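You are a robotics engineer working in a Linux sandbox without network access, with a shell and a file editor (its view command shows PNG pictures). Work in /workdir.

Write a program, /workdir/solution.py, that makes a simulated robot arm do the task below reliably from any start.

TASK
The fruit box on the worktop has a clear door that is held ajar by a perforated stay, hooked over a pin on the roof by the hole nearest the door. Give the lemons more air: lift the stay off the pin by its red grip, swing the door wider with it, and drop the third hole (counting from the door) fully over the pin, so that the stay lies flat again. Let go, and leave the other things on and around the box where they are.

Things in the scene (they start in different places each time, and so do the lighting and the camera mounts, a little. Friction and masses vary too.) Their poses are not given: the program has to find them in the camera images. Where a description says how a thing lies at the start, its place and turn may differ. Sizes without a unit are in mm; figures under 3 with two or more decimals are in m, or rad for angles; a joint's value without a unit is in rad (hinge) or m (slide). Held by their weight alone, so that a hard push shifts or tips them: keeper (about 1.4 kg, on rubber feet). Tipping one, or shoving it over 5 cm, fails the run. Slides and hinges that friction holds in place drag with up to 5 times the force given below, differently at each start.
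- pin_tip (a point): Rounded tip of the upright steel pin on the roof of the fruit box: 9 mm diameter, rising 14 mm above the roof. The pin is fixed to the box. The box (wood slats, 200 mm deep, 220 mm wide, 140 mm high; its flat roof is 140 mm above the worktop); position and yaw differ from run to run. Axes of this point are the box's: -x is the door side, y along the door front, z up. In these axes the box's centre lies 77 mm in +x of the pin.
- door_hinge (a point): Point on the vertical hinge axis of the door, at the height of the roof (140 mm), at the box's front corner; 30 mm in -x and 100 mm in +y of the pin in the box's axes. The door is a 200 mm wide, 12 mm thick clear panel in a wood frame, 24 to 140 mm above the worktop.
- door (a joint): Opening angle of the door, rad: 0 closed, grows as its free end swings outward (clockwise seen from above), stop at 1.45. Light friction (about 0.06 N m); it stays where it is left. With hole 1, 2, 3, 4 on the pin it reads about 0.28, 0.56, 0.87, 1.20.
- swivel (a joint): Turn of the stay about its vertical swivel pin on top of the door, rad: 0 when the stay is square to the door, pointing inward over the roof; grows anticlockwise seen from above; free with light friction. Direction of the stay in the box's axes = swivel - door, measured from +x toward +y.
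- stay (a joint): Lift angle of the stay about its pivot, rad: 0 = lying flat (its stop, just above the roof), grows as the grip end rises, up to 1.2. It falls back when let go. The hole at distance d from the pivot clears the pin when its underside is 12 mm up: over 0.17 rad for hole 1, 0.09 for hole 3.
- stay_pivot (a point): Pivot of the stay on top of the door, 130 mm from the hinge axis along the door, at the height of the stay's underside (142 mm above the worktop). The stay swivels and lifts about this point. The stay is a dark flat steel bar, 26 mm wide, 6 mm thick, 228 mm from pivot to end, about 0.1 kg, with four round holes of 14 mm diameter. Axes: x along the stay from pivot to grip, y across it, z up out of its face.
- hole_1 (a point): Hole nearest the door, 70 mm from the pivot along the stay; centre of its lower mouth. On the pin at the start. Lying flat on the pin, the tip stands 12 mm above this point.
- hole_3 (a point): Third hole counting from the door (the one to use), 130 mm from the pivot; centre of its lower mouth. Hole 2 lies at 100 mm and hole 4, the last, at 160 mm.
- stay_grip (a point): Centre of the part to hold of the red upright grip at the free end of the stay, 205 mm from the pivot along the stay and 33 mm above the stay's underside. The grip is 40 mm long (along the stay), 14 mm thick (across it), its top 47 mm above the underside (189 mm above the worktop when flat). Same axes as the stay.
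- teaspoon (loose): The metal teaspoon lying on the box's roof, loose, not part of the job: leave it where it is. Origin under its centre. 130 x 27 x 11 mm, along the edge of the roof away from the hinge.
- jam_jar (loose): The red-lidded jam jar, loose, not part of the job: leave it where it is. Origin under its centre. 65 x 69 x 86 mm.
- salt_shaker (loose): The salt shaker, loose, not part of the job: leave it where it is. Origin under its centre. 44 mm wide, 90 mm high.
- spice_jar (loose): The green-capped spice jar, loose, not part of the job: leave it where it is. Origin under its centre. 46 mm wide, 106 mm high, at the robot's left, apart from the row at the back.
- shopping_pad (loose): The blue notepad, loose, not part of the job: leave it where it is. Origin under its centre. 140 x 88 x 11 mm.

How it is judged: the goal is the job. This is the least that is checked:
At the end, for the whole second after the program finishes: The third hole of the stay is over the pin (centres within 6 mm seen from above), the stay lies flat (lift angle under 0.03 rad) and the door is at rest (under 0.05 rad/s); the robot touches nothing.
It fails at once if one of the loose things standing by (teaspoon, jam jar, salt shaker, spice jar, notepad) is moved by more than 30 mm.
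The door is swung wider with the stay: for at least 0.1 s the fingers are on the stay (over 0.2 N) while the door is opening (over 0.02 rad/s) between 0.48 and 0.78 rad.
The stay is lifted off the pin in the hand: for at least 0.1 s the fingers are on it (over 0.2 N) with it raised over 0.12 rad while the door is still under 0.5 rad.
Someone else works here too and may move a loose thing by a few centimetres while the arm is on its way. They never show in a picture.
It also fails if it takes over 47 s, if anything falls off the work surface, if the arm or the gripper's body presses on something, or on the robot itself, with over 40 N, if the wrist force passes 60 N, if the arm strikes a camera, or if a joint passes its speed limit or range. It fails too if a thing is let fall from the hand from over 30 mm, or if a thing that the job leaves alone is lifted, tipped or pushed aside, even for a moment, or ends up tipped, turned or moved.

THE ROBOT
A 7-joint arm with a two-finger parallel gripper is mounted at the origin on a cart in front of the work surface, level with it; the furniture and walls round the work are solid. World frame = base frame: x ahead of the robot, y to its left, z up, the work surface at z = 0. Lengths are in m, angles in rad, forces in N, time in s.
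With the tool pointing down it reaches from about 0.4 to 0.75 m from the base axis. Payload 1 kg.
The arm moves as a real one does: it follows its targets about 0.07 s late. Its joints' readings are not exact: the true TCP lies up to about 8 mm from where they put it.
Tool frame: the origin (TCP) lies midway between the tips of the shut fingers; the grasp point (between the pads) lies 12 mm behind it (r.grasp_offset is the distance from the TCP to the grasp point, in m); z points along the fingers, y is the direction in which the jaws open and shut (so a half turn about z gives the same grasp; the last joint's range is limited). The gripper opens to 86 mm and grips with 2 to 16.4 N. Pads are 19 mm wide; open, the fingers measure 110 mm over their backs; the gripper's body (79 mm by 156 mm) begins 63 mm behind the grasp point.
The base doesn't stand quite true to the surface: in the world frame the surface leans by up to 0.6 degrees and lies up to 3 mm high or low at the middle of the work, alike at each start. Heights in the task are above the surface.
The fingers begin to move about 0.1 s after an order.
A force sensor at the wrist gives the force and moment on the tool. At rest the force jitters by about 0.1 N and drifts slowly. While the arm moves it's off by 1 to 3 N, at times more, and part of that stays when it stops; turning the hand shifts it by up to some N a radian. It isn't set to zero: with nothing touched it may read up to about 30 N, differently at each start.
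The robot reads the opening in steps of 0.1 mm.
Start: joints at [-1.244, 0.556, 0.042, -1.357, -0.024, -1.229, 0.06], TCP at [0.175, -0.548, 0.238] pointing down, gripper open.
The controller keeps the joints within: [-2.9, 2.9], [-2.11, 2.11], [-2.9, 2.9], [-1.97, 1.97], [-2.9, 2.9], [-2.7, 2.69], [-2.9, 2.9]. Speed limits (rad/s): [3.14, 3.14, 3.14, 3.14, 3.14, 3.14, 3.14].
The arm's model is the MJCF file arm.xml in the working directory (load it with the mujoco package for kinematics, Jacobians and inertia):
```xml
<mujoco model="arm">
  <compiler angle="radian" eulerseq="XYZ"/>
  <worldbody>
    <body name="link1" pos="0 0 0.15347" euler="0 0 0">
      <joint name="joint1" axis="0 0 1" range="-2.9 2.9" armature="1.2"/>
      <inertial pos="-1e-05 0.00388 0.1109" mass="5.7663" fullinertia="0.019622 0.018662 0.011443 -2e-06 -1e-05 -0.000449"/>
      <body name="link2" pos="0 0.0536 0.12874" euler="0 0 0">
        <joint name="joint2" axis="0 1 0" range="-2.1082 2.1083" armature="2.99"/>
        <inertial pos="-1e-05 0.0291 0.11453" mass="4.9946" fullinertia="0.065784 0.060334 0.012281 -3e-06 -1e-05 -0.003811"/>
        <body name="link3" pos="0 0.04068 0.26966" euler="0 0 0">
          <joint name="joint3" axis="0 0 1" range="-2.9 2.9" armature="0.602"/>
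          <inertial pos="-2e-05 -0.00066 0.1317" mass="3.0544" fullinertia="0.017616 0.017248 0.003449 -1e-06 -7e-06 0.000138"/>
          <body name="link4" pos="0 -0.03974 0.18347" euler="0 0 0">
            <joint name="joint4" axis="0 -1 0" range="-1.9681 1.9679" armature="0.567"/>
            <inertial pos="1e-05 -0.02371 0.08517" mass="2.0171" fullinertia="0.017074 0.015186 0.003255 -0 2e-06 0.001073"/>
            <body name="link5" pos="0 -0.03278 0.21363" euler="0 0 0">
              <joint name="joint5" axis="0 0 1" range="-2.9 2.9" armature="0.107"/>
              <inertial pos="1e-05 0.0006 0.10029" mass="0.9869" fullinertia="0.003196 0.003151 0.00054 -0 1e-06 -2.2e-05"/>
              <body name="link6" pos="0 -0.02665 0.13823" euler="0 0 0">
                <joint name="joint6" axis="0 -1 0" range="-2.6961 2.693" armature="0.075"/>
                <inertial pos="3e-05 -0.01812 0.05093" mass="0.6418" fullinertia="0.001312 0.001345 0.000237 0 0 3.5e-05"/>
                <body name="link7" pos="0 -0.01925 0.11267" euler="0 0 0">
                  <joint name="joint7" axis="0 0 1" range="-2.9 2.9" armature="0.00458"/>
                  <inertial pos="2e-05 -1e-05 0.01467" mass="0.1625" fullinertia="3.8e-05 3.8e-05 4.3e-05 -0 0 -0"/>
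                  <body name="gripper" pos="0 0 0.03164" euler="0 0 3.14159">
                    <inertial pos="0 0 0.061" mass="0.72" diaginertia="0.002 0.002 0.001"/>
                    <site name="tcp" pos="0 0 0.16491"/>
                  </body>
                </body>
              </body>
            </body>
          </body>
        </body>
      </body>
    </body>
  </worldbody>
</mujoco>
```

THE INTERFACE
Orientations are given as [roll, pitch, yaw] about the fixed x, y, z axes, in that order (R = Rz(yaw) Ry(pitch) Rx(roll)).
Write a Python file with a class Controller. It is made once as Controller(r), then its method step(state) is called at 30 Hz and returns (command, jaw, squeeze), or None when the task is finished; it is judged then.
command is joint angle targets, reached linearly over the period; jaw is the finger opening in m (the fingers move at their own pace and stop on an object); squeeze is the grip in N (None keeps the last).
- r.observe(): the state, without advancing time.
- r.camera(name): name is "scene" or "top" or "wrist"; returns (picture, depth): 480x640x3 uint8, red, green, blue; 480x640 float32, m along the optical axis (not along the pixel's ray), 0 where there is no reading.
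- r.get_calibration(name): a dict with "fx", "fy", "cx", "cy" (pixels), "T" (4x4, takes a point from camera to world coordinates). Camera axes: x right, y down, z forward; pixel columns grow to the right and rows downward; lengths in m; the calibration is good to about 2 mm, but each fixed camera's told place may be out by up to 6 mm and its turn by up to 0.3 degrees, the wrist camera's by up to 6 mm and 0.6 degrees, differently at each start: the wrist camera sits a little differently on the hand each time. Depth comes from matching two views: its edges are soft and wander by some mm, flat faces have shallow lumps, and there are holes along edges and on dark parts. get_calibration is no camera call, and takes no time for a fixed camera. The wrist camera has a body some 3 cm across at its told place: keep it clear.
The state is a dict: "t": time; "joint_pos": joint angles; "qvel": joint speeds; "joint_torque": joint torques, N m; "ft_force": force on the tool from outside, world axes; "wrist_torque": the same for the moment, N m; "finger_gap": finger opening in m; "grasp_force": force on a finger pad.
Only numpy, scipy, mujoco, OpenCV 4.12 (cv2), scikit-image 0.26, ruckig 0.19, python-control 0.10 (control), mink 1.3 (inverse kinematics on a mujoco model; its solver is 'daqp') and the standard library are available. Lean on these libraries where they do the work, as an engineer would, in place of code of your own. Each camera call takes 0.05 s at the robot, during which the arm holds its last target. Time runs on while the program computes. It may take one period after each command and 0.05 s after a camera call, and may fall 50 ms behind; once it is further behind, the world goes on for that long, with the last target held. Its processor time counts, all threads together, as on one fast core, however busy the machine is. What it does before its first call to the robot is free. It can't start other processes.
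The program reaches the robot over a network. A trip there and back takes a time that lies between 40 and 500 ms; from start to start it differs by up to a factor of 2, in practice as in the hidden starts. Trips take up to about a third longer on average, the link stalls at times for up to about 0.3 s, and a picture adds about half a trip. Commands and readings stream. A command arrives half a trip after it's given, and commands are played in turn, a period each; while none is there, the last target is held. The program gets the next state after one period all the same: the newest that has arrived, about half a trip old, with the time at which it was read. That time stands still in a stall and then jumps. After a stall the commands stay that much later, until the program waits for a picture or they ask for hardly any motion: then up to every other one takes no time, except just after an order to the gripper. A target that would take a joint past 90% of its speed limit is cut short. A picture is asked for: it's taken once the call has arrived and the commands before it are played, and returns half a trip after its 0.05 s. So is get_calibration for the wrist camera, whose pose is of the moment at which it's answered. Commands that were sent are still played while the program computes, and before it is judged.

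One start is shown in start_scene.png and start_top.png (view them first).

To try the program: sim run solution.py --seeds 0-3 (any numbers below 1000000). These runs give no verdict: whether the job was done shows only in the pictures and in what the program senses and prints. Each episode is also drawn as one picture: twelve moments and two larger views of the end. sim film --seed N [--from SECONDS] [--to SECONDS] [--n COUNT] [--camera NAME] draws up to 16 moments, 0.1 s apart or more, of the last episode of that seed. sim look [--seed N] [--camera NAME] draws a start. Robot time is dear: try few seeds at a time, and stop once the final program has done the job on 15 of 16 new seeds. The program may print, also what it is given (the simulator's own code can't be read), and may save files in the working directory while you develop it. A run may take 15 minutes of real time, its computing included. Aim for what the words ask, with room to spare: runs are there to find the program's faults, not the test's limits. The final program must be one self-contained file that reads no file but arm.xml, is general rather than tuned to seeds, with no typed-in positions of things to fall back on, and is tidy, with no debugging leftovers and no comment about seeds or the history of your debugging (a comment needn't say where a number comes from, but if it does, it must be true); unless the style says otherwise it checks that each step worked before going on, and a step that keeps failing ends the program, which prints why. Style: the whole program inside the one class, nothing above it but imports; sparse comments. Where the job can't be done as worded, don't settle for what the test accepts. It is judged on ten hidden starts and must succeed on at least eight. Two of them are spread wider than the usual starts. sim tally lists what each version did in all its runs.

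View /workdir/start_scene.png

View /workdir/start_top.png

```bash
cd /workdir; ls -la; sim --help; sim run --help; sim look --help; sim film --help; nproc
```

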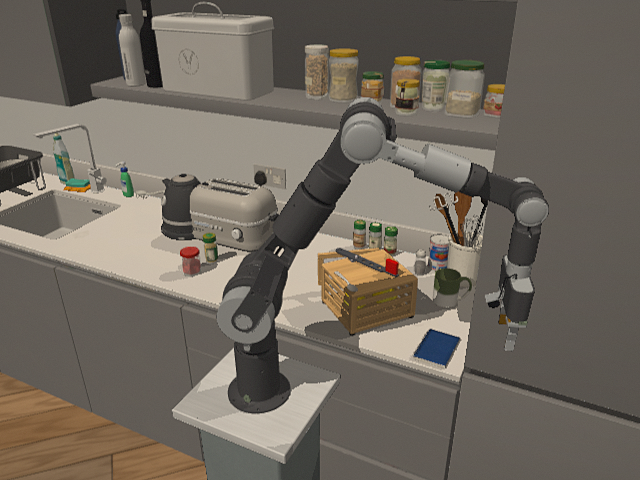

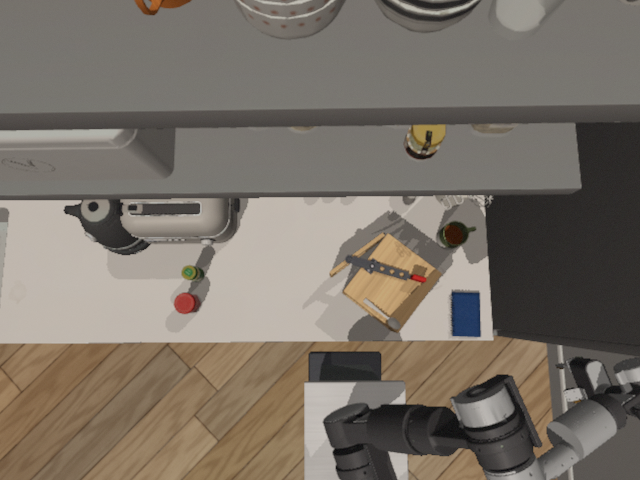

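```text
total 848
drwxr-xr-x  3 agent agent   4096 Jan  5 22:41 .
drwxr-xr-x 23 root  root    4096 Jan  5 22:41 ..
-rw-r--r--  1 agent agent   2420 Jan  1  1970 arm.xml
drwxr-xr-x  2 agent agent   4096 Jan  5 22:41 pics
-rw-r--r--  1 agent agent 455495 Jan  1  1970 start_scene.png
-rw-r--r--  1 agent agent 390585 Jan  1  1970 start_top.png
usage: sim [-h] {run,look,film,tally} ...

positional arguments:
  {run,look,film,tally}

options:
  -h, --help            show this help message and exit
usage: sim run [-h] [--seeds SEEDS] [--film] program

positional arguments:
  program

options:
  -h, --help     show this help message and exit
  --seeds SEEDS
  --film
usage: sim look [-h] [--seed SEED] [--camera CAMERA]

options:
  -h, --help       show this help message and exit
  --seed SEED
  --camera CAMERA
usage: sim film [-h] [--seed SEED] [--from START] [--to STOP] [--n N]
                [--camera CAMERA]

options:
  -h, --help       show this help message and exit
  --seed SEED
  --from START
  --to STOP
  --n N
  --camera CAMERA
4
```

```bash
cd /workdir; ls -la . pics; for s in 1 2 3 4 5 6; do sim look --seed $s --camera top; done; sim look --seed 1 --camera wrist; sim tally
```

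```text
.:
total 848
drwxr-xr-x  3 agent agent   4096 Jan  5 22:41 .
drwxr-xr-x 23 root  root    4096 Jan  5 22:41 ..
-rw-r--r--  1 agent agent   2420 Jan  1  1970 arm.xml
drwxr-xr-x  2 agent agent   4096 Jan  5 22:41 pics
-rw-r--r--  1 agent agent 455495 Jan  1  1970 start_scene.png
-rw-r--r--  1 agent agent 390585 Jan  1  1970 start_top.png

pics:
total 8
drwxr-xr-x 2 agent agent 4096 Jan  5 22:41 .
drwxr-xr-x 3 agent agent 4096 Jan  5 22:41 ..
picture: /workdir/pics/look_1.png
picture: /workdir/pics/look_2.png
picture: /workdir/pics/look_3.png
picture: /workdir/pics/look_4.png
picture: /workdir/pics/look_5.png
picture: /workdir/pics/look_6.png
picture: /workdir/pics/look_7.png
no runs yet
```

```bash
cd /workdir; python3 -c "
import cv2,numpy as np
ims=[cv2.imread(f'pics/look_{i}.png') for i in range(1,7)]
print(ims[0].shape)
c=[cv2.resize(i[160:380,280:540],None,fx=2.3,fy=2.3,interpolation=cv2.INTER_CUBIC) for i in ims]
cv2.imwrite('m.png',np.vstack([np.hstack(c[:3]),np.hstack(c[3:])]))"
```

View /workdir/m.png

View /workdir/pics/look_7.png

```text
(480, 640, 3)
```

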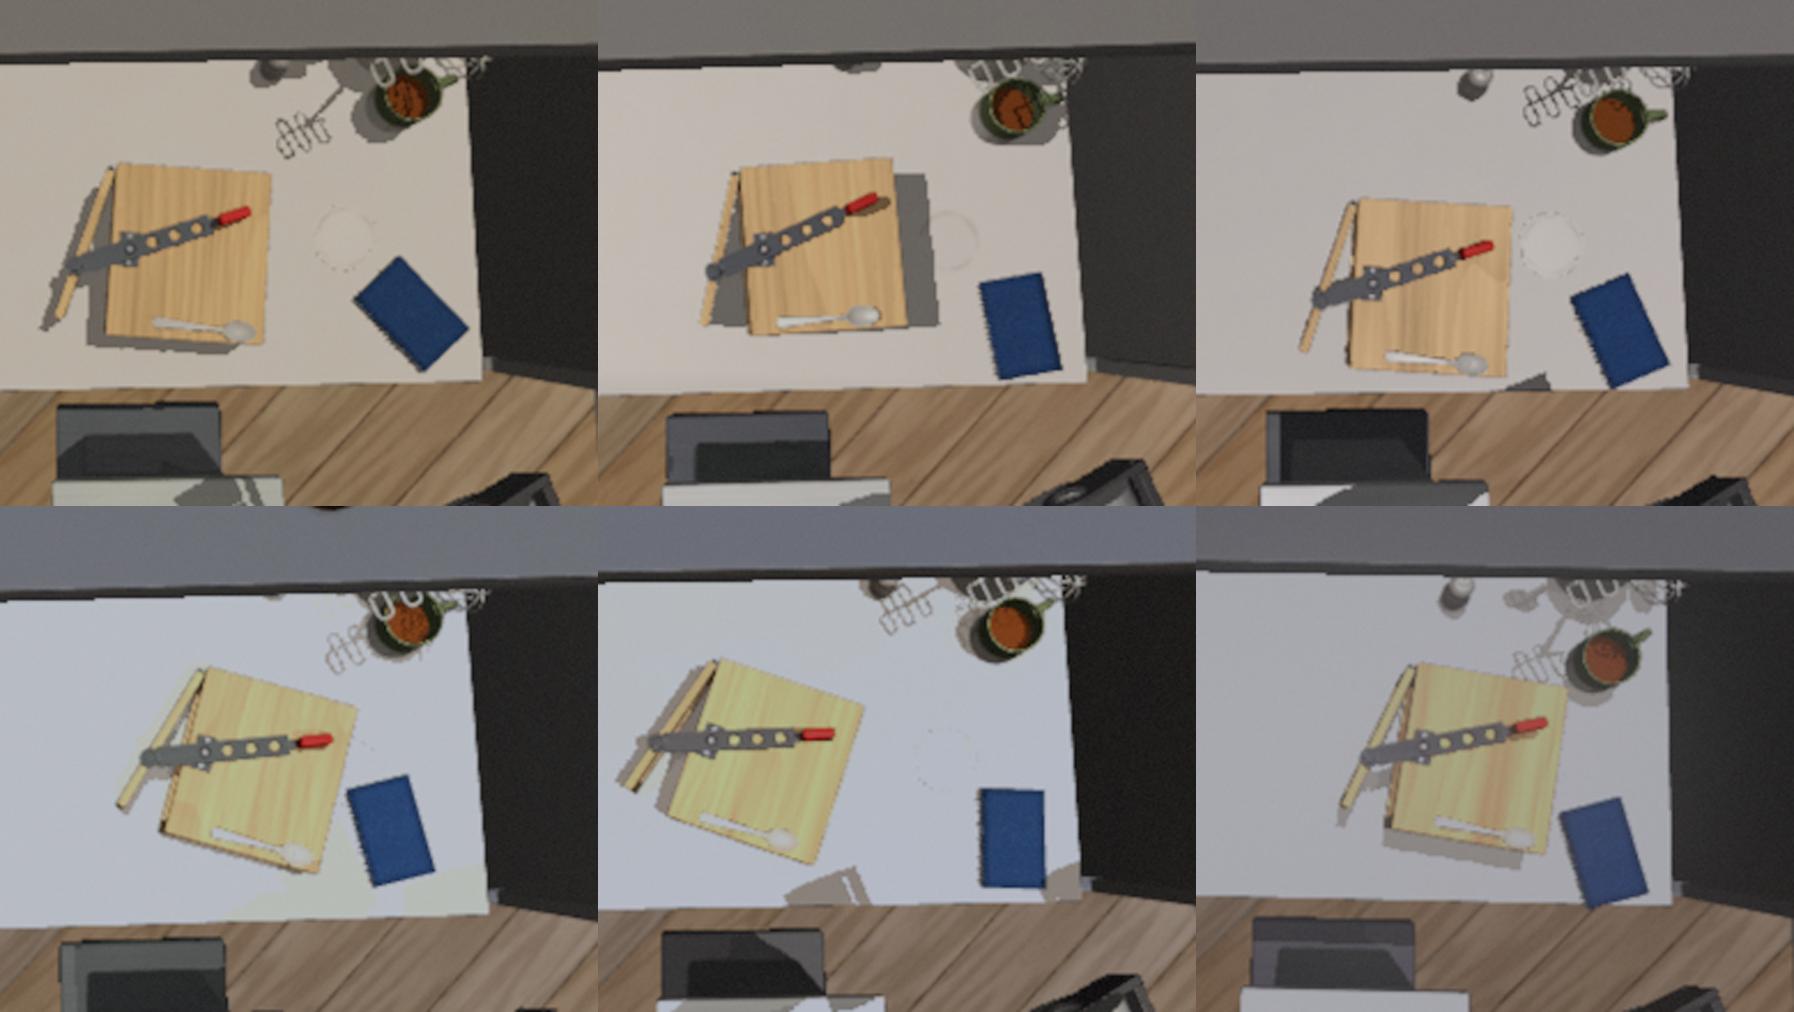

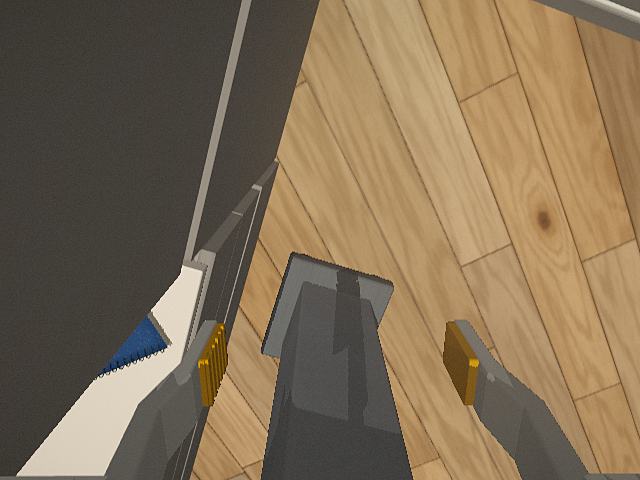

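```bash
cd /workdir; mkdir -p d; cat > probe.py <<'E'
import numpy as np, pickle, time, os
class Controller:
    def __init__(s,r):
        s.r=r
    def step(s,st):
        o={'st':st}
        for n in ('top','scene','wrist'):
            t0=s.r.observe()['t']
            o[n]=s.r.camera(n)+(s.r.get_calibration(n),)
            print(n,t0,s.r.observe()['t'],o[n][2])
        print(st, s.r.grasp_offset)
        pickle.dump(o,open('d/p_%d.pkl'%(time.time()*1000),'wb'))
        return None
E
sim run probe.py --seeds 0-1; ls d
```

```text
seed 0: ran (1.87 s)
  peaks (forces smoothed over 0.04 s; joint_speed as a share of its limit): {'wrist_N': 0.16, 'joint_speed': 0.0}
  printed:
    top 0.0 0.125 {'fx': 439.84140837401293, 'fy': 439.84140837401293, 'cx': 320.91860883927376, 'cy': 244.89016886820886, 'T': array([[ 0.00262913, -0.99185731,  0.12732702,  0.39359531],
           [-0.99994568, -0.00389178, -0.00966885,  0.13169237],
           [ 0.01008565, -0.12729468, -0.99181366,  1.43040215],
           [ 0.        ,  0.        ,  0.        ,  1.        ]])}
    scene 0.125 0.2667 {'fx': 557.202297886994, 'fy': 557.202297886994, 'cx': 317.38666955812505, 'cy': 243.02300877623284, 'T': array([[ 0.4258501 , -0.43739855,  0.79204432, -0.89752783],
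           [-0.90456465, -0.18611661,  0.38356668, -0.60748353],
           [-0.02035891, -0.8797972 , -0.47491305,  0.98238308],
           [ 0.        ,  0.        ,  0.        ,  1.        ]])}
    wrist 0.2667 0.5333 {'fx': 416.065430010253, 'fy': 416.065430010253, 'cx': 321.5122169858636, 'cy': 245.95603507823142, 'T': array([[-0.95192723, -0.29044317, -0.09735154,  0.21101944],
           [-0.30631449,  0.90000809,  0.31009172, -0.6220152 ],
           [-0.00244685,  0.32500494, -0.94570915,  0.37893038],
           [ 0.        ,  0.        ,  0.        ,  1.        ]])}
    {'t': 0.0, 'joint_pos': array([-1.24455719,  0.55586938,  0.04354751, -1.36539128, -0.02164684,
           -1.22922997,  0.06030758]), 'qvel': array([-0.00677475, -0.00147385, -0.00439387, -0.00070044, -0.00110199,
            0.00345716,  0.00068402]), 'joint_torque': array([ 4.64222956e-02, -4.02507875e+01, -1.76770198e+00,  8.94418671e+00,
           -6.28138343e-01, -1.06426522e-01,  1.29084385e-02]), 'ft_force': array([  3.68945263,   6.92569119, -11.58997902]), 'wrist_torque': array([ 0.2261735 , -0.01635125,  0.05924608]), 'grasp_force': 0.0, 'finger_gap': 0.085493} 0.0115
seed 1: ran (1.79 s)
  peaks (forces smoothed over 0.04 s; joint_speed as a share of its limit): {'wrist_N': 0.16, 'joint_speed': 0.0}
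  printed:
    top 0.0 0.1083 {'fx': 439.84140837401293, 'fy': 439.84140837401293, 'cx': 320.91860883927376, 'cy': 244.89016886820886, 'T': array([[-0.0192549 , -0.994508  ,  0.1028741 ,  0.3933858 ],
           [-0.99973312,  0.01783753, -0.01468003,  0.12096561],
           [ 0.01276439, -0.10312931, -0.99458605,  1.4260049 ],
           [ 0.        ,  0.        ,  0.        ,  1.        ]])}
    scene 0.1083 0.25 {'fx': 557.202297886994, 'fy': 557.202297886994, 'cx': 317.38666955812505, 'cy': 243.02300877623284, 'T': array([[ 0.43938656, -0.42167066,  0.79317924, -0.88136514],
           [-0.8982872 , -0.21059664,  0.3856542 , -0.58907736],
           [ 0.00442182, -0.88195403, -0.47131469,  0.98495435],
           [ 0.        ,  0.        ,  0.        ,  1.        ]])}
    wrist 0.25 0.4667 {'fx': 416.065430010253, 'fy': 416.065430010253, 'cx': 321.5122169858636, 'cy': 245.95603507823142, 'T': array([[-0.95198281, -0.29025016, -0.09738366,  0.21089507],
           [-0.3061425 ,  0.90007376,  0.31007095, -0.62205525],
           [-0.00234567,  0.32499549, -0.94571266,  0.37894716],
           [ 0.        ,  0.        ,  0.        ,  1.        ]])}
    {'t': 0.0, 'joint_pos': array([-1.24455307,  0.55587316,  0.04354175, -1.36539538, -0.02164567,
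           -1.22921906,  0.06029942]), 'qvel': array([-0.00645495, -0.00066169, -0.00022154,  0.00119145, -0.00082748,
            0.00179718,  0.00131056]), 'joint_torque': array([ 4.83022374e-02, -4.02367990e+01, -1.76097717e+00,  8.96083852e+00,
           -6.15677518e-01, -1.01053938e-01,  1.26894154e-02]), 'ft_force': array([ 0.98564406, -6.72041767, -2.99181535]), 'wrist_torque': array([ 0.02014144, -0.01673317,  0.01769431]), 'grasp_force': 0.0, 'finger_gap': 0.085493} 0.0115
2 run
p_1799215612583.pkl
p_1799215613773.pkl
```

```bash
cd /workdir; cat > an.py <<'E'
import pickle,glob,numpy as np,cv2,mujoco
np.set_printoptions(precision=4,suppress=True)
m=mujoco.MjModel.from_xml_path('arm.xml');d=mujoco.MjData(m)
def fk(q):
    d.qpos[:]=q;mujoco.mj_kinematics(m,d);T=np.eye(4);T[:3,:3]=d.site_xmat[0].reshape(3,3);T[:3,3]=d.site_xpos[0];return T
def cloud(c):
    im,z,k=c;v,u=np.mgrid[:480,:640]
    P=np.stack([(u-k['cx'])/k['fx']*z,(v-k['cy'])/k['fy']*z,z],-1)
    return P@k['T'][:3,:3].T+k['T'][:3,3]
if __name__=='__main__':
  for f in sorted(glob.glob('d/p_*')):
    o=pickle.load(open(f,'rb'));T=fk(o['st']['joint_pos']);print(T);print(np.linalg.inv(T)@o['wrist'][2]['T'])
  print(d.xpos)
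  out=[]
  P=np.concatenate([cloud(o[n])[o[n][1]>0] for n in('top','scene','wrist')]);C=np.concatenate([o[n][0][o[n][1]>0] for n in('top','scene','wrist')])
  def draw(a,b,sel,key):
    im=np.full((800,800,3),255,np.uint8);i=np.where(sel)[0];i=i[np.argsort(key[i])]
    u=(a[i]*500).astype(int);v=(b[i]*500).astype(int);ok=(u>=0)&(u<799)&(v>=0)&(v<799)
    for g in range(0,800,50): im[g,:]=200;im[:,g]=200
    for du in(0,1):
      for dv in (0,1): im[v[ok]+dv,u[ok]+du]=C[i][ok][:,::-1]
    return im
  cv2.imwrite('m.png',np.hstack([draw(0.8-P[:,1],1.2-P[:,0],(P[:,2]>-0.05)&(P[:,2]<0.42),P[:,2]),draw(P[:,0]+0.2,1.3-P[:,2],(abs(P[:,1])<0.35)&(P[:,0]>0.25),-P[:,1])]))
E
python3 an.py
```

View /workdir/m.png

```text
[[ 0.3054 -0.9522 -0.0006  0.1752]
 [-0.9522 -0.3054  0.0088 -0.5439]
 [-0.0085 -0.0021 -1.      0.2355]
 [ 0.      0.      0.      1.    ]]
[[ 0.0008 -0.9484 -0.3169  0.0841]
 [ 1.      0.0008  0.     -0.0104]
 [ 0.0002 -0.3169  0.9484 -0.1442]
 [ 0.      0.      0.      1.    ]]
[[ 0.3054 -0.9522 -0.0006  0.1752]
 [-0.9522 -0.3054  0.0088 -0.5439]
 [-0.0085 -0.0021 -1.      0.2355]
 [ 0.      0.      0.      1.    ]]
[[ 0.001  -0.9484 -0.3169  0.0841]
 [ 1.      0.001   0.     -0.0105]
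 [ 0.0003 -0.3169  0.9484 -0.1441]
 [ 0.      0.      0.      1.    ]]
[[ 0.      0.      0.    ]
 [ 0.      0.      0.1535]
 [ 0.0508  0.0172  0.2822]
 [ 0.1349 -0.1046  0.5113]
 [ 0.1288 -0.2104  0.6662]
 [ 0.171  -0.409   0.5922]
 [ 0.1934 -0.5397  0.5447]
 [ 0.1753 -0.5457  0.432 ]
 [ 0.1753 -0.5454  0.4004]]
```

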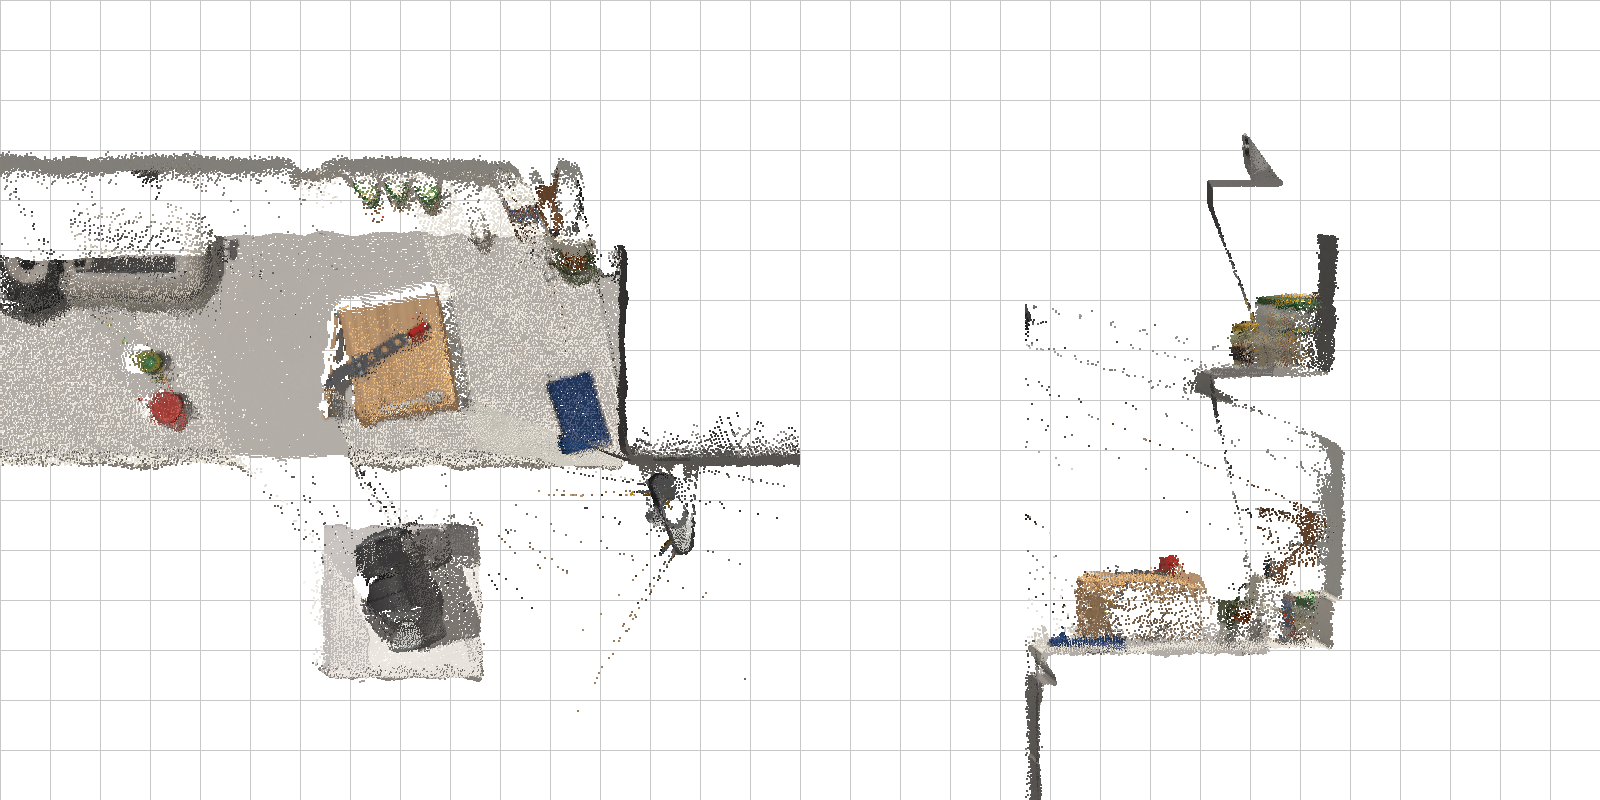

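```bash
cd /workdir; for s in $(seq 7 36); do sim look --seed $s --camera top >/dev/null; done; ls pics | wc -l; cat > an2.py <<'E'
from an import *
fs=sorted(glob.glob('d/p_*'))
for f in fs:
    o=pickle.load(open(f,'rb'));P=cloud(o['top']);z=o['top'][1]
    s=(z>0)&(abs(P[...,1])<0.3)&(abs(P[...,2]-0.555)<0.02)&(P[...,0]>0.5)
    print('shelf',np.percentile(P[s][:,0],[0.1,1,5]),np.median(P[s][:,2]))
    print(P[180:202,300])
ims=[cv2.imread(f'pics/look_{i}.png')[170:370,280:520].copy() for i in range(8,38)]
for i,im in enumerate(ims): cv2.putText(im,str(i+7),(5,15),0,0.5,(0,255,255))
cv2.imwrite('m.png',cv2.resize(np.vstack([np.hstack(ims[i*6:i*6+6]) for i in range(5)]),None,fx=1.3,fy=1.3))
E
python3 an2.py
```

View /workdir/m.png

```text
37
shelf [0.6135 0.6153 0.6192] 0.5452847648368004
[[ 0.6196  0.1483  0.5411]
 [ 0.6175  0.1483  0.541 ]
 [ 0.6158  0.1484  0.5394]
 [ 0.6157  0.1487  0.5316]
 [ 0.6154  0.1489  0.5241]
 [ 0.6174  0.1495  0.5073]
 [ 0.6219  0.1504  0.4797]
 [ 0.631   0.1519  0.4321]
 [ 0.3934  0.121   1.426 ]
 [ 0.3934  0.121   1.426 ]
 [ 0.3934  0.121   1.426 ]
 [ 0.3934  0.121   1.426 ]
 [ 0.7125  0.1648  0.0222]
 [ 0.7151  0.1657 -0.0045]
 [ 0.7132  0.166  -0.011 ]
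 [ 0.71    0.1661 -0.0118]
 [ 0.7075  0.1662 -0.0155]
 [ 0.702   0.166  -0.0059]
 [ 0.6996  0.1662 -0.0106]
 [ 0.6972  0.1663 -0.0149]
 [ 0.6934  0.1663 -0.0132]
 [ 0.6899  0.1664 -0.0125]]
shelf [0.6174 0.6195 0.6232] 0.5565032126306791
[[ 0.6395  0.1663  0.5551]
 [ 0.6378  0.1663  0.5538]
 [ 0.635   0.1662  0.5563]
 [ 0.6323  0.1661  0.5585]
 [ 0.6302  0.1661  0.5586]
 [ 0.6295  0.1662  0.5534]
 [ 0.6269  0.1662  0.5553]
 [ 0.6252  0.1662  0.5539]
 [ 0.6234  0.1662  0.5528]
 [ 0.6217  0.1663  0.5512]
 [ 0.6228  0.1667  0.5389]
 [ 0.6235  0.1672  0.5274]
 [ 0.6273  0.1681  0.504 ]
 [ 0.3936  0.1317  1.4304]
 [ 0.3936  0.1317  1.4304]
 [ 0.3936  0.1317  1.4304]
 [ 0.3936  0.1317  1.4304]
 [ 0.3936  0.1317  1.4304]
 [ 0.7269  0.1865  0.03  ]
 [ 0.728   0.1872  0.0111]
 [ 0.7264  0.1875  0.0038]
 [ 0.7252  0.1878 -0.0058]]
```

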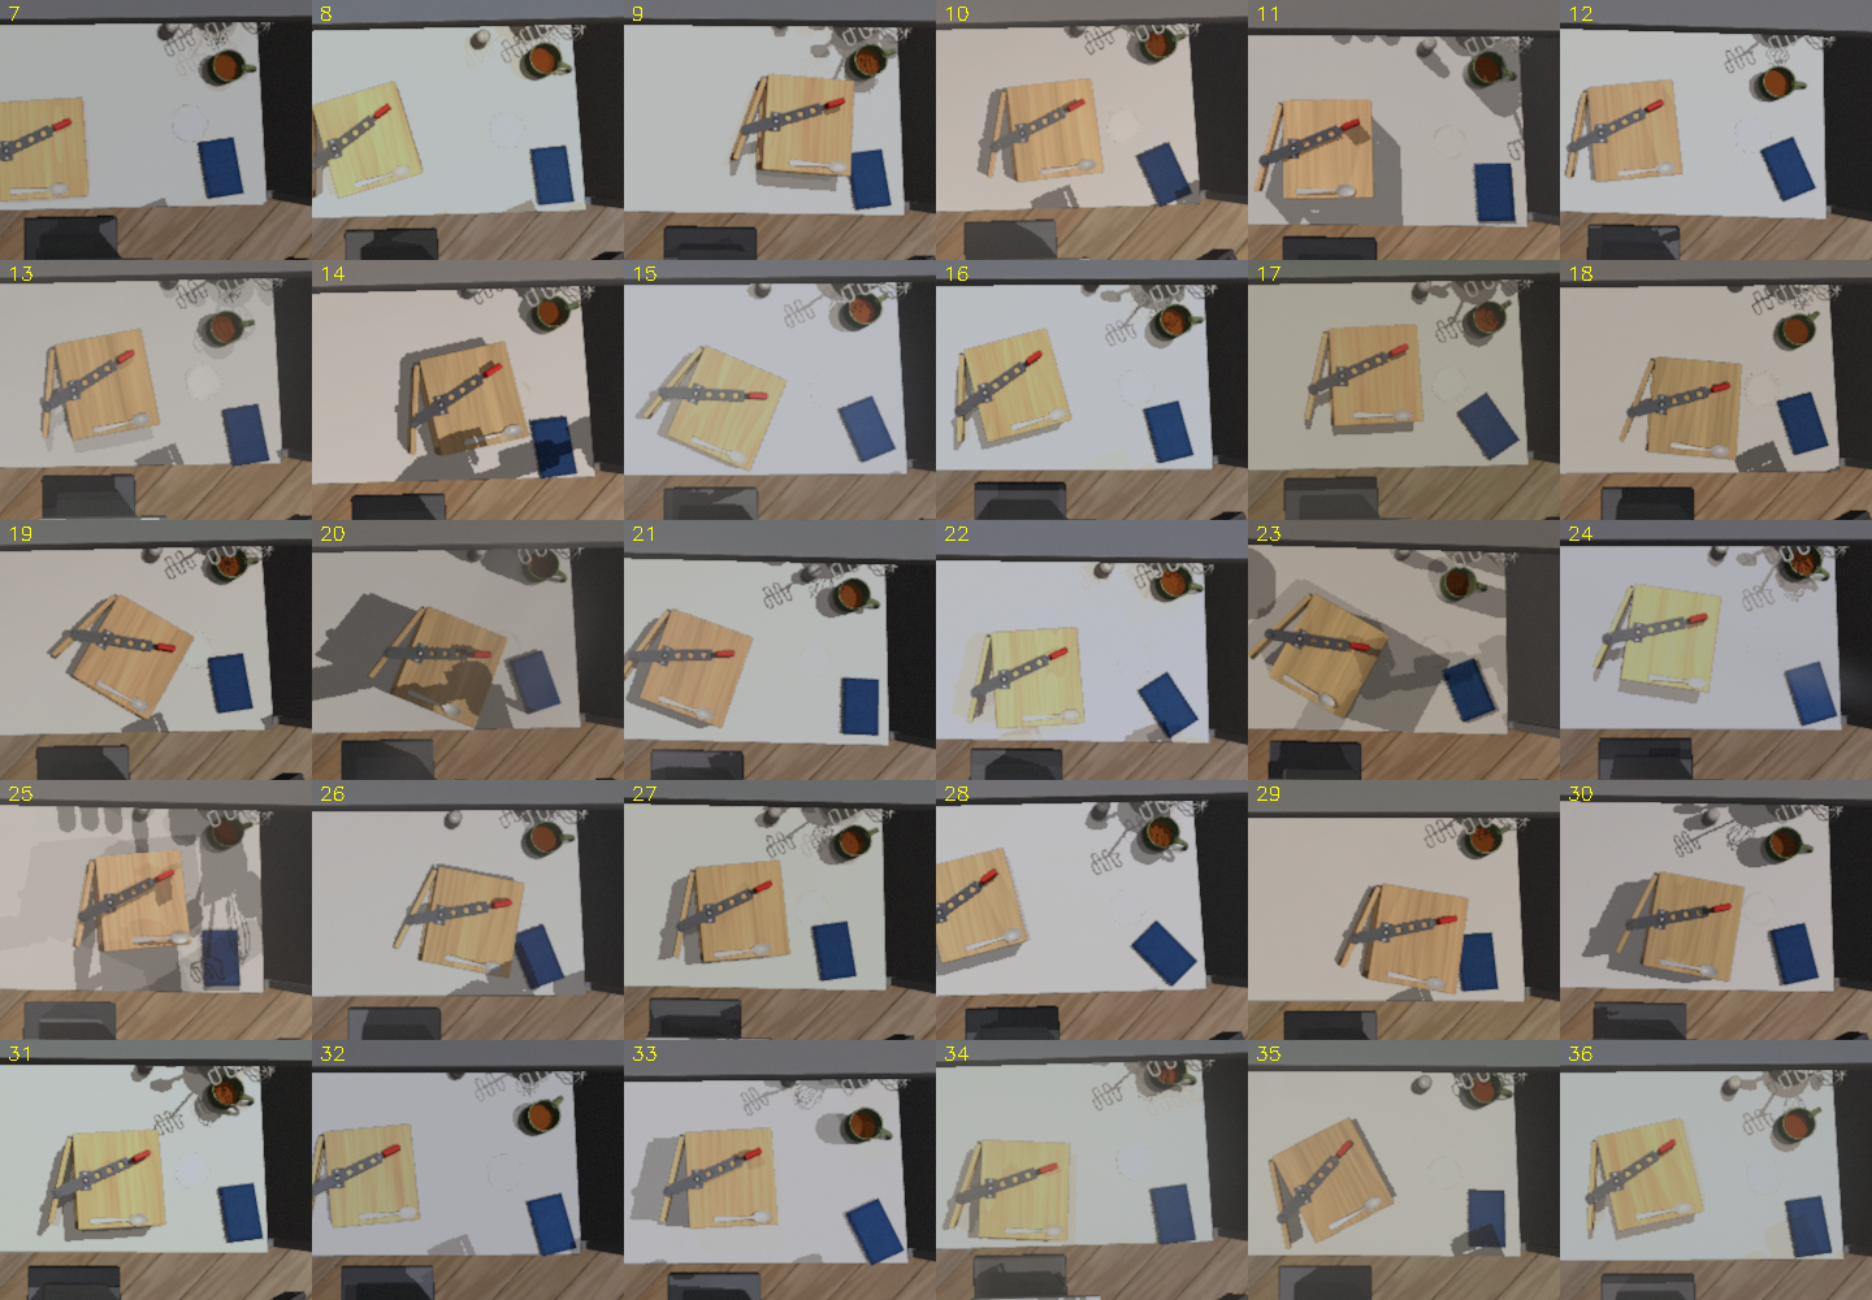

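```bash
cd /workdir; cat > base.py <<'E'
import cv2
import mink
import mujoco
import numpy as np
from scipy import ndimage
from scipy.optimize import least_squares
from scipy.spatial.transform import Rotation, Slerp


class Controller:
    DT = 1 / 30
    ROOF_Z, PIVOT_Z = 0.140, 0.142
    BOX_CENTRE = 0.077
    HINGE = np.array([-0.030, 0.100])
    DOOR_ARM = 0.130
    HOLES = (0.070, 0.100, 0.130, 0.160)
    GRIP = np.array([0.205, 0.0, 0.033])

    def __init__(self, r):
        self.r = r
        self.model = mujoco.MjModel.from_xml_path("arm.xml")
        self.arm = mink.Configuration(self.model)
        self.reach = mink.FrameTask("tcp", "site", position_cost=1.0, orientation_cost=0.3)
        self.posture = mink.PostureTask(self.model, cost=[0, 0, 3e-3, 0, 0, 0, 0], gain=0.05)
        self.posture.set_target(np.zeros(7))
        self.limits = [mink.ConfigurationLimit(self.model, gain=0.05, min_distance_from_limits=0.02)]
        self.jaw, self.squeeze = 0.06, 16.0
        self.state = r.observe()
        self.arm.update(self.state["joint_pos"])
        self.job = self.run()

    def step(self, state):
        self.state = state
        try:
            next(self.job)
        except StopIteration:
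            return None
        except RuntimeError as why:
            print("Stopped:", why)
            return None
        return self.arm.q, self.jaw, self.squeeze

    @staticmethod
    def frame(pos=(0, 0, 0), yaw=0.0, pitch=0.0, roll=0.0):
        T = np.eye(4)
        T[:3, :3] = Rotation.from_euler("xyz", [roll, pitch, yaw]).as_matrix()
        T[:3, 3] = pos
        return T

    @staticmethod
    def heading(v):
        return np.arctan2(v[1], v[0])

    def target(self):
        return self.arm.get_transform_frame_to_world("tcp", "site").as_matrix()

    def aim(self, T):
        self.reach.set_target(mink.SE3.from_matrix(T))
        for _ in range(3):
            v = mink.solve_ik(self.arm, [self.reach, self.posture], 1.0, "daqp", damping=1e-5, limits=self.limits)
            self.arm.integrate_inplace(v, 1.0)

    def ramp(self, seconds):
        s = np.linspace(0, 1, max(2, round(seconds / self.DT)) + 1)[1:]
        return s ** 3 * (10 - 15 * s + 6 * s ** 2)

    def wait(self, seconds):
        for _ in range(round(seconds / self.DT)):
            yield

    def move(self, goal, seconds):
        start = self.target()
        turn = Rotation.from_matrix(goal[:3, :3] @ start[:3, :3].T).as_rotvec()
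        for s in self.ramp(seconds):
            T = (1 - s) * start + s * goal
            T[:3, :3] = Rotation.from_rotvec(s * turn).as_matrix() @ start[:3, :3]
            self.aim(T)
            yield

    def swing_in(self, goal):
        """Pull the hand in and up, so that it passes the furniture, and turn to face the goal."""
        start = self.target()
        bearing, yaw = self.heading(start[:3, 3]), self.heading(start[:3, 0])
        radius, z = np.hypot(*start[:2, 3]), start[2, 3]
        sweep = self.heading(goal[:3, 3]) - bearing
        twist = (self.heading(goal[:3, 0]) - yaw - sweep + np.pi) % (2 * np.pi) - np.pi
        tuck, turn = self.ramp(1.5), self.ramp(2.2)
        lead = len(tuck) // 2
        turn = np.pad(turn, (lead, 0))
        tuck = np.pad(tuck, (0, len(turn) - len(tuck)), constant_values=1)
        for a, b in zip(tuck, turn):
            rho, phi = radius + a * (0.36 - radius), bearing + b * sweep
            self.aim(self.frame((rho * np.cos(phi), rho * np.sin(phi), z + a * (0.32 - z)), yaw + b * (sweep + twist), roll=np.pi))
            yield

    def stay_in_box(self, span, lift=0.0):
        """Pose of the stay in the pin's frame when it points at the pin from `span` away."""
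        post = np.linalg.norm(self.HINGE)
        bearing = self.heading(self.HINGE) + np.arccos((post ** 2 + span ** 2 - self.DOOR_ARM ** 2) / (2 * post * span))
        return self.frame((span * np.cos(bearing), span * np.sin(bearing), self.PIVOT_Z), bearing - np.pi, -lift)

    @staticmethod
    def rays(cal, u, v):
        d = np.stack([(u - cal["cx"]) / cal["fx"], (v - cal["cy"]) / cal["fy"], np.ones(np.shape(u))], -1)
        return d @ cal["T"][:3, :3].T

    def on_level(self, cal, u, v, z):
        d, eye = self.rays(cal, u, v), cal["T"][:3, 3]
        return (eye + d * (z - eye[2]) / d[..., 2:])[..., :2]

    def find_box(self, rgb, depth, cal):
        """Rough pose of the box from above: a wooden rectangle at roof height with the red grip on it."""
        v, u = np.indices(depth.shape)
        nearest = ndimage.distance_transform_edt(depth == 0, return_distances=False, return_indices=True)
        z = cal["T"][2, 3] + self.rays(cal, u, v)[..., 2] * cv2.medianBlur(depth[tuple(nearest)], 5)
        hue, sat, _ = cv2.split(cv2.cvtColor(rgb, cv2.COLOR_RGB2HSV))
        high = (z > self.ROOF_Z - 0.035) & (z < self.ROOF_Z + 0.08)
        red = high & ((hue < 6) | (hue > 172)) & (sat > 120)
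        wood = high & (hue > 8) & (hue < 38) & (sat > 50)
        roof = cv2.morphologyEx(wood.astype(np.uint8), cv2.MORPH_OPEN, cv2.getStructuringElement(cv2.MORPH_ELLIPSE, (3, 3)))
        roof = cv2.morphologyEx(roof, cv2.MORPH_CLOSE, cv2.getStructuringElement(cv2.MORPH_ELLIPSE, (15, 15)))
        return wood, red, roof, z
E
cat > an3.py <<'E'
from an import *
from base import Controller as C
c=C.__new__(C);rows=[]
for f in sorted(glob.glob('d/p_*')):
    o=pickle.load(open(f,'rb'));w,r,ro,z=c.find_box(*o['top'])
    g=lambda a:np.dstack([a]*3)
    ims=[o['top'][0][...,::-1],np.dstack([ro*255,w*255,r*255]).astype(np.uint8),cv2.applyColorMap(np.clip(z*1200,0,255).astype(np.uint8),cv2.COLORMAP_JET)]
    rows.append(np.hstack([cv2.resize(i[200:350,290:490],None,fx=3,fy=3,interpolation=0) for i in ims]))
cv2.imwrite('m.png',np.vstack(rows))
E
python3 an3.py
```

View /workdir/m.png

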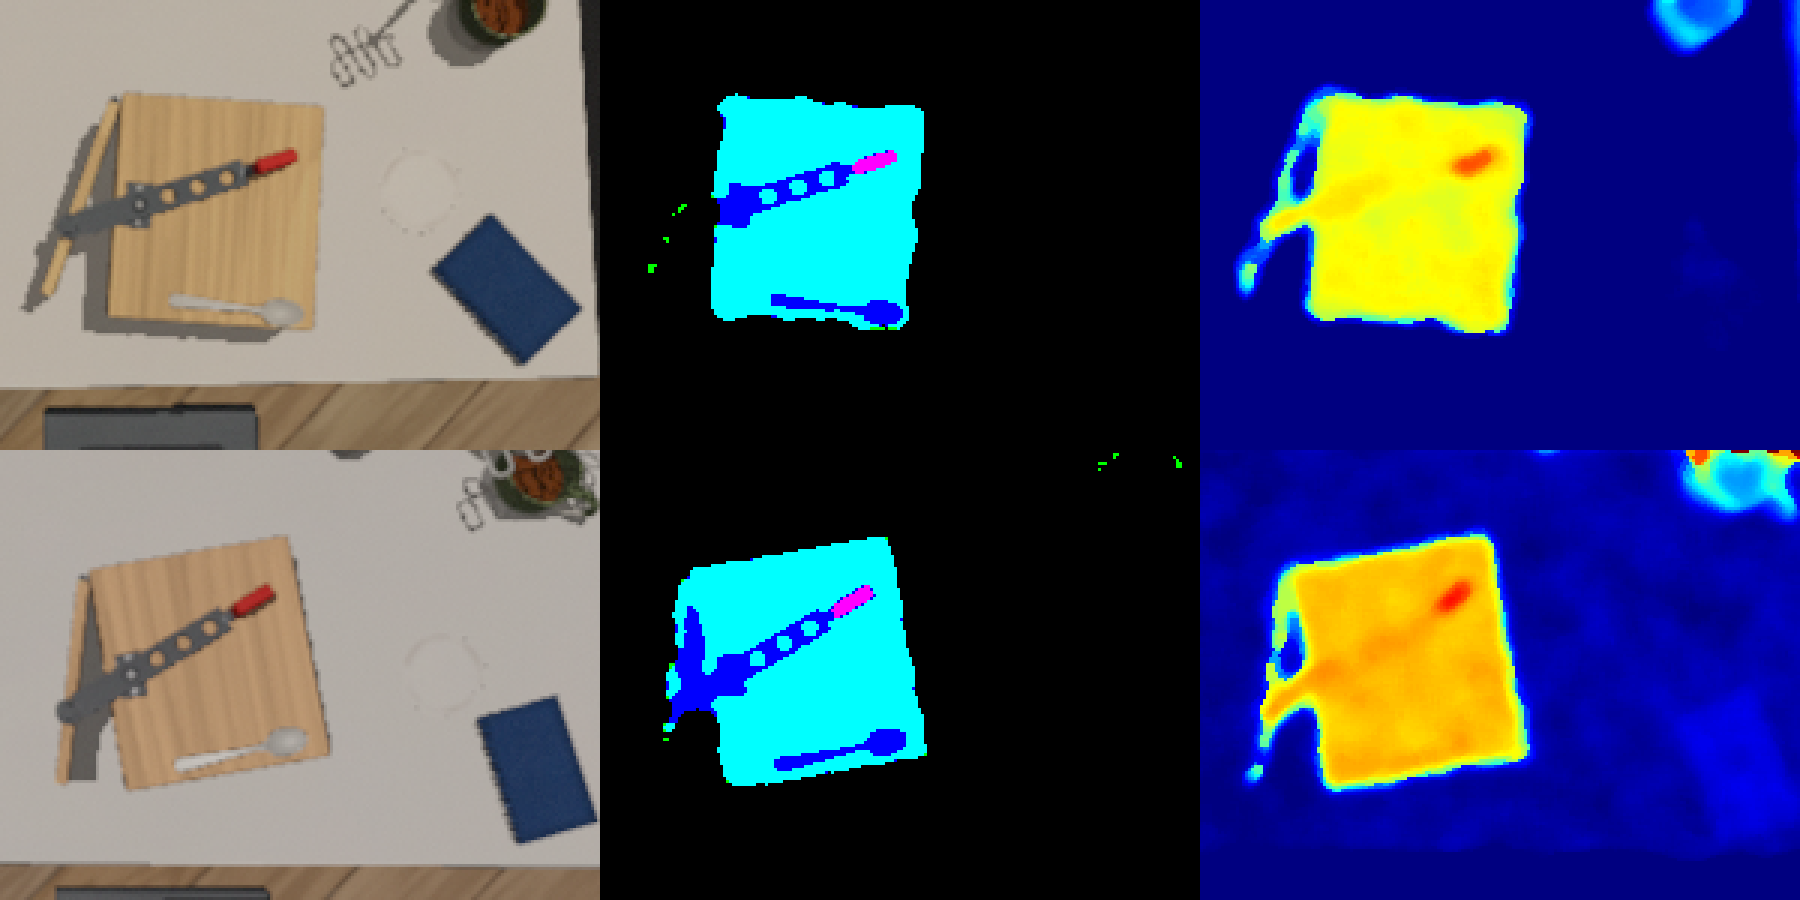

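```bash
cd /workdir; python3 - <<'E'
s=open('base.py').read()
s=s[:s.index("        roof = cv2.morphologyEx(wood")]+'''        start = self.stay_in_box(self.HOLES[0])
        grip = self.apply(start, self.GRIP) * [1, 1, 0]
        x, y = np.mgrid[-0.095:0.096:0.01, -0.105:0.106:0.01]
        roof = np.c_[x.ravel() + self.BOX_CENTRE, y.ravel(), np.full(x.size, self.ROOF_Z)]
        bar = self.apply(start, np.array([(x, y, 0.006) for x in np.arange(0.07, 0.18, 0.005) for y in (-0.01, 0.01)]))
        _, _, stats, centres = cv2.connectedComponentsWithStats(red.astype(np.uint8))
        best, box = 0.8, None
        for centre in centres[1:][stats[1:, cv2.CC_STAT_AREA] >= 15]:
            spot = (*self.on_level(cal, *centre, self.PIVOT_Z + 0.042), 0)
            for yaw in np.radians(np.arange(0, 360, 2)):
                pose = self.frame(spot, yaw)
                pose[:3, 3] -= pose[:3, :3] @ grip
                score = self.sample(wood, cal, self.apply(pose, roof)).mean()
                if score > 0.6:
                    score += 0.3 * (1 - self.sample(wood, cal, self.apply(pose, bar)).mean())
                if score > best:
                    best, box = score, pose
        print("box", best, box[:3, 3], np.degrees(self.heading(box[:3, 0])))
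        return box

    @staticmethod
    def apply(T, points):
        return np.asarray(points) @ T[:3, :3].T + T[:3, 3]

    def project(self, cal, points):
        p = self.apply(np.linalg.inv(cal["T"]), points)
        return cal["fx"] * p[..., 0] / p[..., 2] + cal["cx"], cal["fy"] * p[..., 1] / p[..., 2] + cal["cy"]

    def sample(self, image, cal, points):
        return ndimage.map_coordinates(image, self.project(cal, points)[::-1], order=1, output=float)
'''
open('base.py','w').write(s)
open('probe.py','w').write(s+'''
    def snap(self,tag):
        import pickle
        im,z=self.r.camera('wrist');k=self.r.get_calibration('wrist')
        pickle.dump(dict(c=(im,z,k),st=self.r.observe(),tgt=self.target(),box=self.box,q=self.arm.q),open('d/w_%s_%s.pkl'%(self.id,tag),'wb'))
    def run(self):
        top=self.r.camera('top')+(self.r.get_calibration('top'),)
        self.box=self.find_box(*top)
        self.id='%04d'%(abs(self.state['ft_force'][0])*1e4%1e4);print(self.id)
        stay=self.box@self.stay_in_box(0.07)
        H=lambda x,z,lean=0,yaw=0: stay@self.frame((x,0,z),pitch=-lean)@self.frame(yaw=np.pi+yaw,roll=np.pi)
        yield from self.swing_in(H(0.12,0.11,0,-0.8))
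        yield from self.move(H(0.12,0.11,0,-0.8),1.3)
        yield from self.wait(0.4); self.snap('a')
        yield from self.move(H(0.12,0.11),1.0)
        yield from self.wait(0.4); self.snap('b')
        yield from self.move(H(0.13,0.06),1.0)
        yield from self.wait(0.4); self.snap('c')
        self.jaw=0.04
        yield from self.move(H(0.2,0.065,0.15),1.0)
        yield from self.wait(0.4); self.snap('d')
        self.jaw=0.0
        yield from self.wait(1.0); self.snap('e')
''')
E
cat > dry.py <<'E'
from an import *
import time,probe
for f in sorted(glob.glob('d/p_*')):
    o=pickle.load(open(f,'rb'))
    class R:
        observe=lambda s:o['st'];camera=lambda s,n:o[n][:2];get_calibration=lambda s,n:o[n][2]
    c=probe.Controller(R());c.snap=lambda t:print(t,c.arm.q,c.target()[:3,3]);Q=[];ts=[]
    while 1:
        t=time.process_time();a=c.step(o['st']);ts.append(time.process_time()-t)
        if a is None:break
        Q.append(a[0])
    print(abs(np.diff(Q,axis=0)).max(0)*30,ts[0],np.mean(ts[1:]))
    for q in Q[:90:8]: T=fk(q);print(T[:3,3],T[:3,3]+0.1*T[:3,0],q)
E
python3 dry.py
```

```text
box 1.093623078079525 [0.4589 0.0627 0.    ] -96.00000000000001
9856
a [ 0.0598  0.336   0.0294 -1.6693 -0.0107 -1.1364 -0.9408] [0.4719 0.0144 0.252 ]
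b [ 0.0403  0.3304  0.0554 -1.676  -0.0198 -1.1357 -1.7318] [0.4719 0.0144 0.252 ]
c [ 0.0536  0.3982  0.0101 -1.7376 -0.0046 -1.0058 -1.7675] [0.4745 0.0048 0.202 ]
d [ 0.0272  0.416  -0.0223 -1.73   -0.1659 -0.9641 -1.7333] [ 0.4926 -0.0628  0.207 ]
e [ 0.0272  0.416  -0.0223 -1.73   -0.1659 -0.9641 -1.7333] [ 0.4926 -0.0628  0.207 ]
[0.896  0.5849 0.3238 0.5744 0.2971 0.2441 1.4612] 0.03617463300000001 0.00017222688135592703
[ 0.1752 -0.5439  0.2355] [ 0.2058 -0.6391  0.2355] [-1.2409  0.5511  0.0394 -1.3743 -0.022  -1.2166  0.0608]
[ 0.1715 -0.5323  0.2404] [ 0.202  -0.6275  0.2404] [-1.2297  0.5254  0.022  -1.4052 -0.0118 -1.2112  0.0539]
[ 0.1571 -0.4876  0.2591] [ 0.1876 -0.5828  0.2591] [-1.2104  0.4186 -0.0023 -1.5244  0.001  -1.1987  0.0475]
[ 0.1366 -0.4223  0.2865] [ 0.1673 -0.5175  0.2865] [-1.1583  0.2682 -0.0578 -1.6649  0.0164 -1.209   0.0385]
[ 0.135  -0.3614  0.3097] [ 0.1732 -0.4538  0.3097] [-1.0705  0.135  -0.0907 -1.7639  0.0129 -1.2433  0.0145]
[ 0.1738 -0.3168  0.3195] [ 0.2342 -0.3965  0.3195] [-0.9794  0.0602 -0.0241 -1.8164  0.0015 -1.265  -0.0816]
[ 0.2431 -0.2655  0.32  ] [ 0.3311 -0.3131  0.32  ] [-0.812   0.041   0.0522 -1.8346 -0.0022 -1.266  -0.263 ]
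[ 0.3086 -0.1855  0.32  ] [ 0.4085 -0.1838  0.32  ] [-0.5867  0.0275  0.1176 -1.8487 -0.0034 -1.2656 -0.4843]
[ 0.347  -0.0959  0.32  ] [ 0.4348 -0.0481  0.32  ] [-0.3533  0.0194  0.1569 -1.8571 -0.0032 -1.2653 -0.6944]
[ 0.359  -0.0266  0.32  ] [0.4252 0.0484 0.32  ] [-0.1627  0.0183  0.1622 -1.8582 -0.0031 -1.2653 -0.8466]
[0.3599 0.0063 0.32  ] [0.4132 0.091  0.32  ] [-0.0464  0.0236  0.1367 -1.8528 -0.0034 -1.2655 -0.9185]
[0.3598 0.011  0.32  ] [0.4111 0.0969 0.32  ] [ 0.0045  0.0317  0.0975 -1.8444 -0.0032 -1.2657 -0.93  ]
box 1.143460799081513 [0.4699 0.0846 0.    ] -80.00000000000003
6894
a [ 0.1079  0.3859  0.0346 -1.5939 -0.0142 -1.162  -1.1666] [0.4956 0.0417 0.252 ]
b [ 0.0893  0.3804  0.0605 -1.6007 -0.0245 -1.1613 -1.9569] [0.4956 0.0417 0.252 ]
c [ 0.1058  0.4497  0.012  -1.6537 -0.006  -1.0381 -1.9925] [0.5008 0.0331 0.202 ]
d [ 0.0842  0.4769 -0.0195 -1.6277 -0.1506 -0.9735 -1.9641] [ 0.5369 -0.0269  0.207 ]
e [ 0.0842  0.4769 -0.0195 -1.6277 -0.1506 -0.9735 -1.9641] [ 0.5369 -0.0269  0.207 ]
[0.9347 0.5848 0.3238 0.5744 0.2667 0.2318 1.4563] 0.03344641500000001 0.00016980277627118545
[ 0.1752 -0.5439  0.2355] [ 0.2058 -0.6391  0.2355] [-1.2409  0.5511  0.0394 -1.3743 -0.022  -1.2166  0.0608]
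[ 0.1715 -0.5323  0.2404] [ 0.202  -0.6275  0.2404] [-1.2297  0.5254  0.022  -1.4052 -0.0118 -1.2112  0.0539]
[ 0.1571 -0.4876  0.2591] [ 0.1876 -0.5828  0.2591] [-1.2104  0.4186 -0.0023 -1.5244  0.001  -1.1987  0.0475]
[ 0.1366 -0.4223  0.2865] [ 0.1674 -0.5175  0.2865] [-1.1583  0.2682 -0.0578 -1.6649  0.0164 -1.209   0.0384]
[ 0.1357 -0.3611  0.3097] [ 0.1748 -0.4532  0.3097] [-1.0687  0.1349 -0.0906 -1.7639  0.0129 -1.2433  0.0065]
[ 0.1763 -0.3154  0.3195] [ 0.2399 -0.3925  0.3195] [-0.9738  0.0597 -0.0217 -1.8169  0.0014 -1.265  -0.1147]
[ 0.2478 -0.2611  0.32  ] [ 0.3398 -0.3003  0.32  ] [-0.799   0.0399  0.0573 -1.8357 -0.0024 -1.266  -0.338 ]
[ 0.3139 -0.1762  0.32  ] [ 0.4125 -0.1591  0.32  ] [-0.564   0.026   0.1249 -1.8502 -0.0034 -1.2656 -0.6098]
[ 0.3506 -0.0816  0.32  ] [ 0.4263 -0.0162  0.32  ] [-0.3205  0.0177  0.1653 -1.8589 -0.0031 -1.2653 -0.8675]
[ 0.3599 -0.0089  0.32  ] [0.4049 0.0803 0.32  ] [-0.1216  0.0167  0.1704 -1.86   -0.003  -1.2652 -1.054 ]
[0.3591 0.0253 0.32  ] [0.3872 0.1213 0.32  ] [-0.0001  0.0222  0.1434 -1.8542 -0.0033 -1.2654 -1.1419]
[0.3588 0.0302 0.32  ] [0.3843 0.1269 0.32  ] [ 0.0532  0.0307  0.1023 -1.8454 -0.0033 -1.2657 -1.1557]
```

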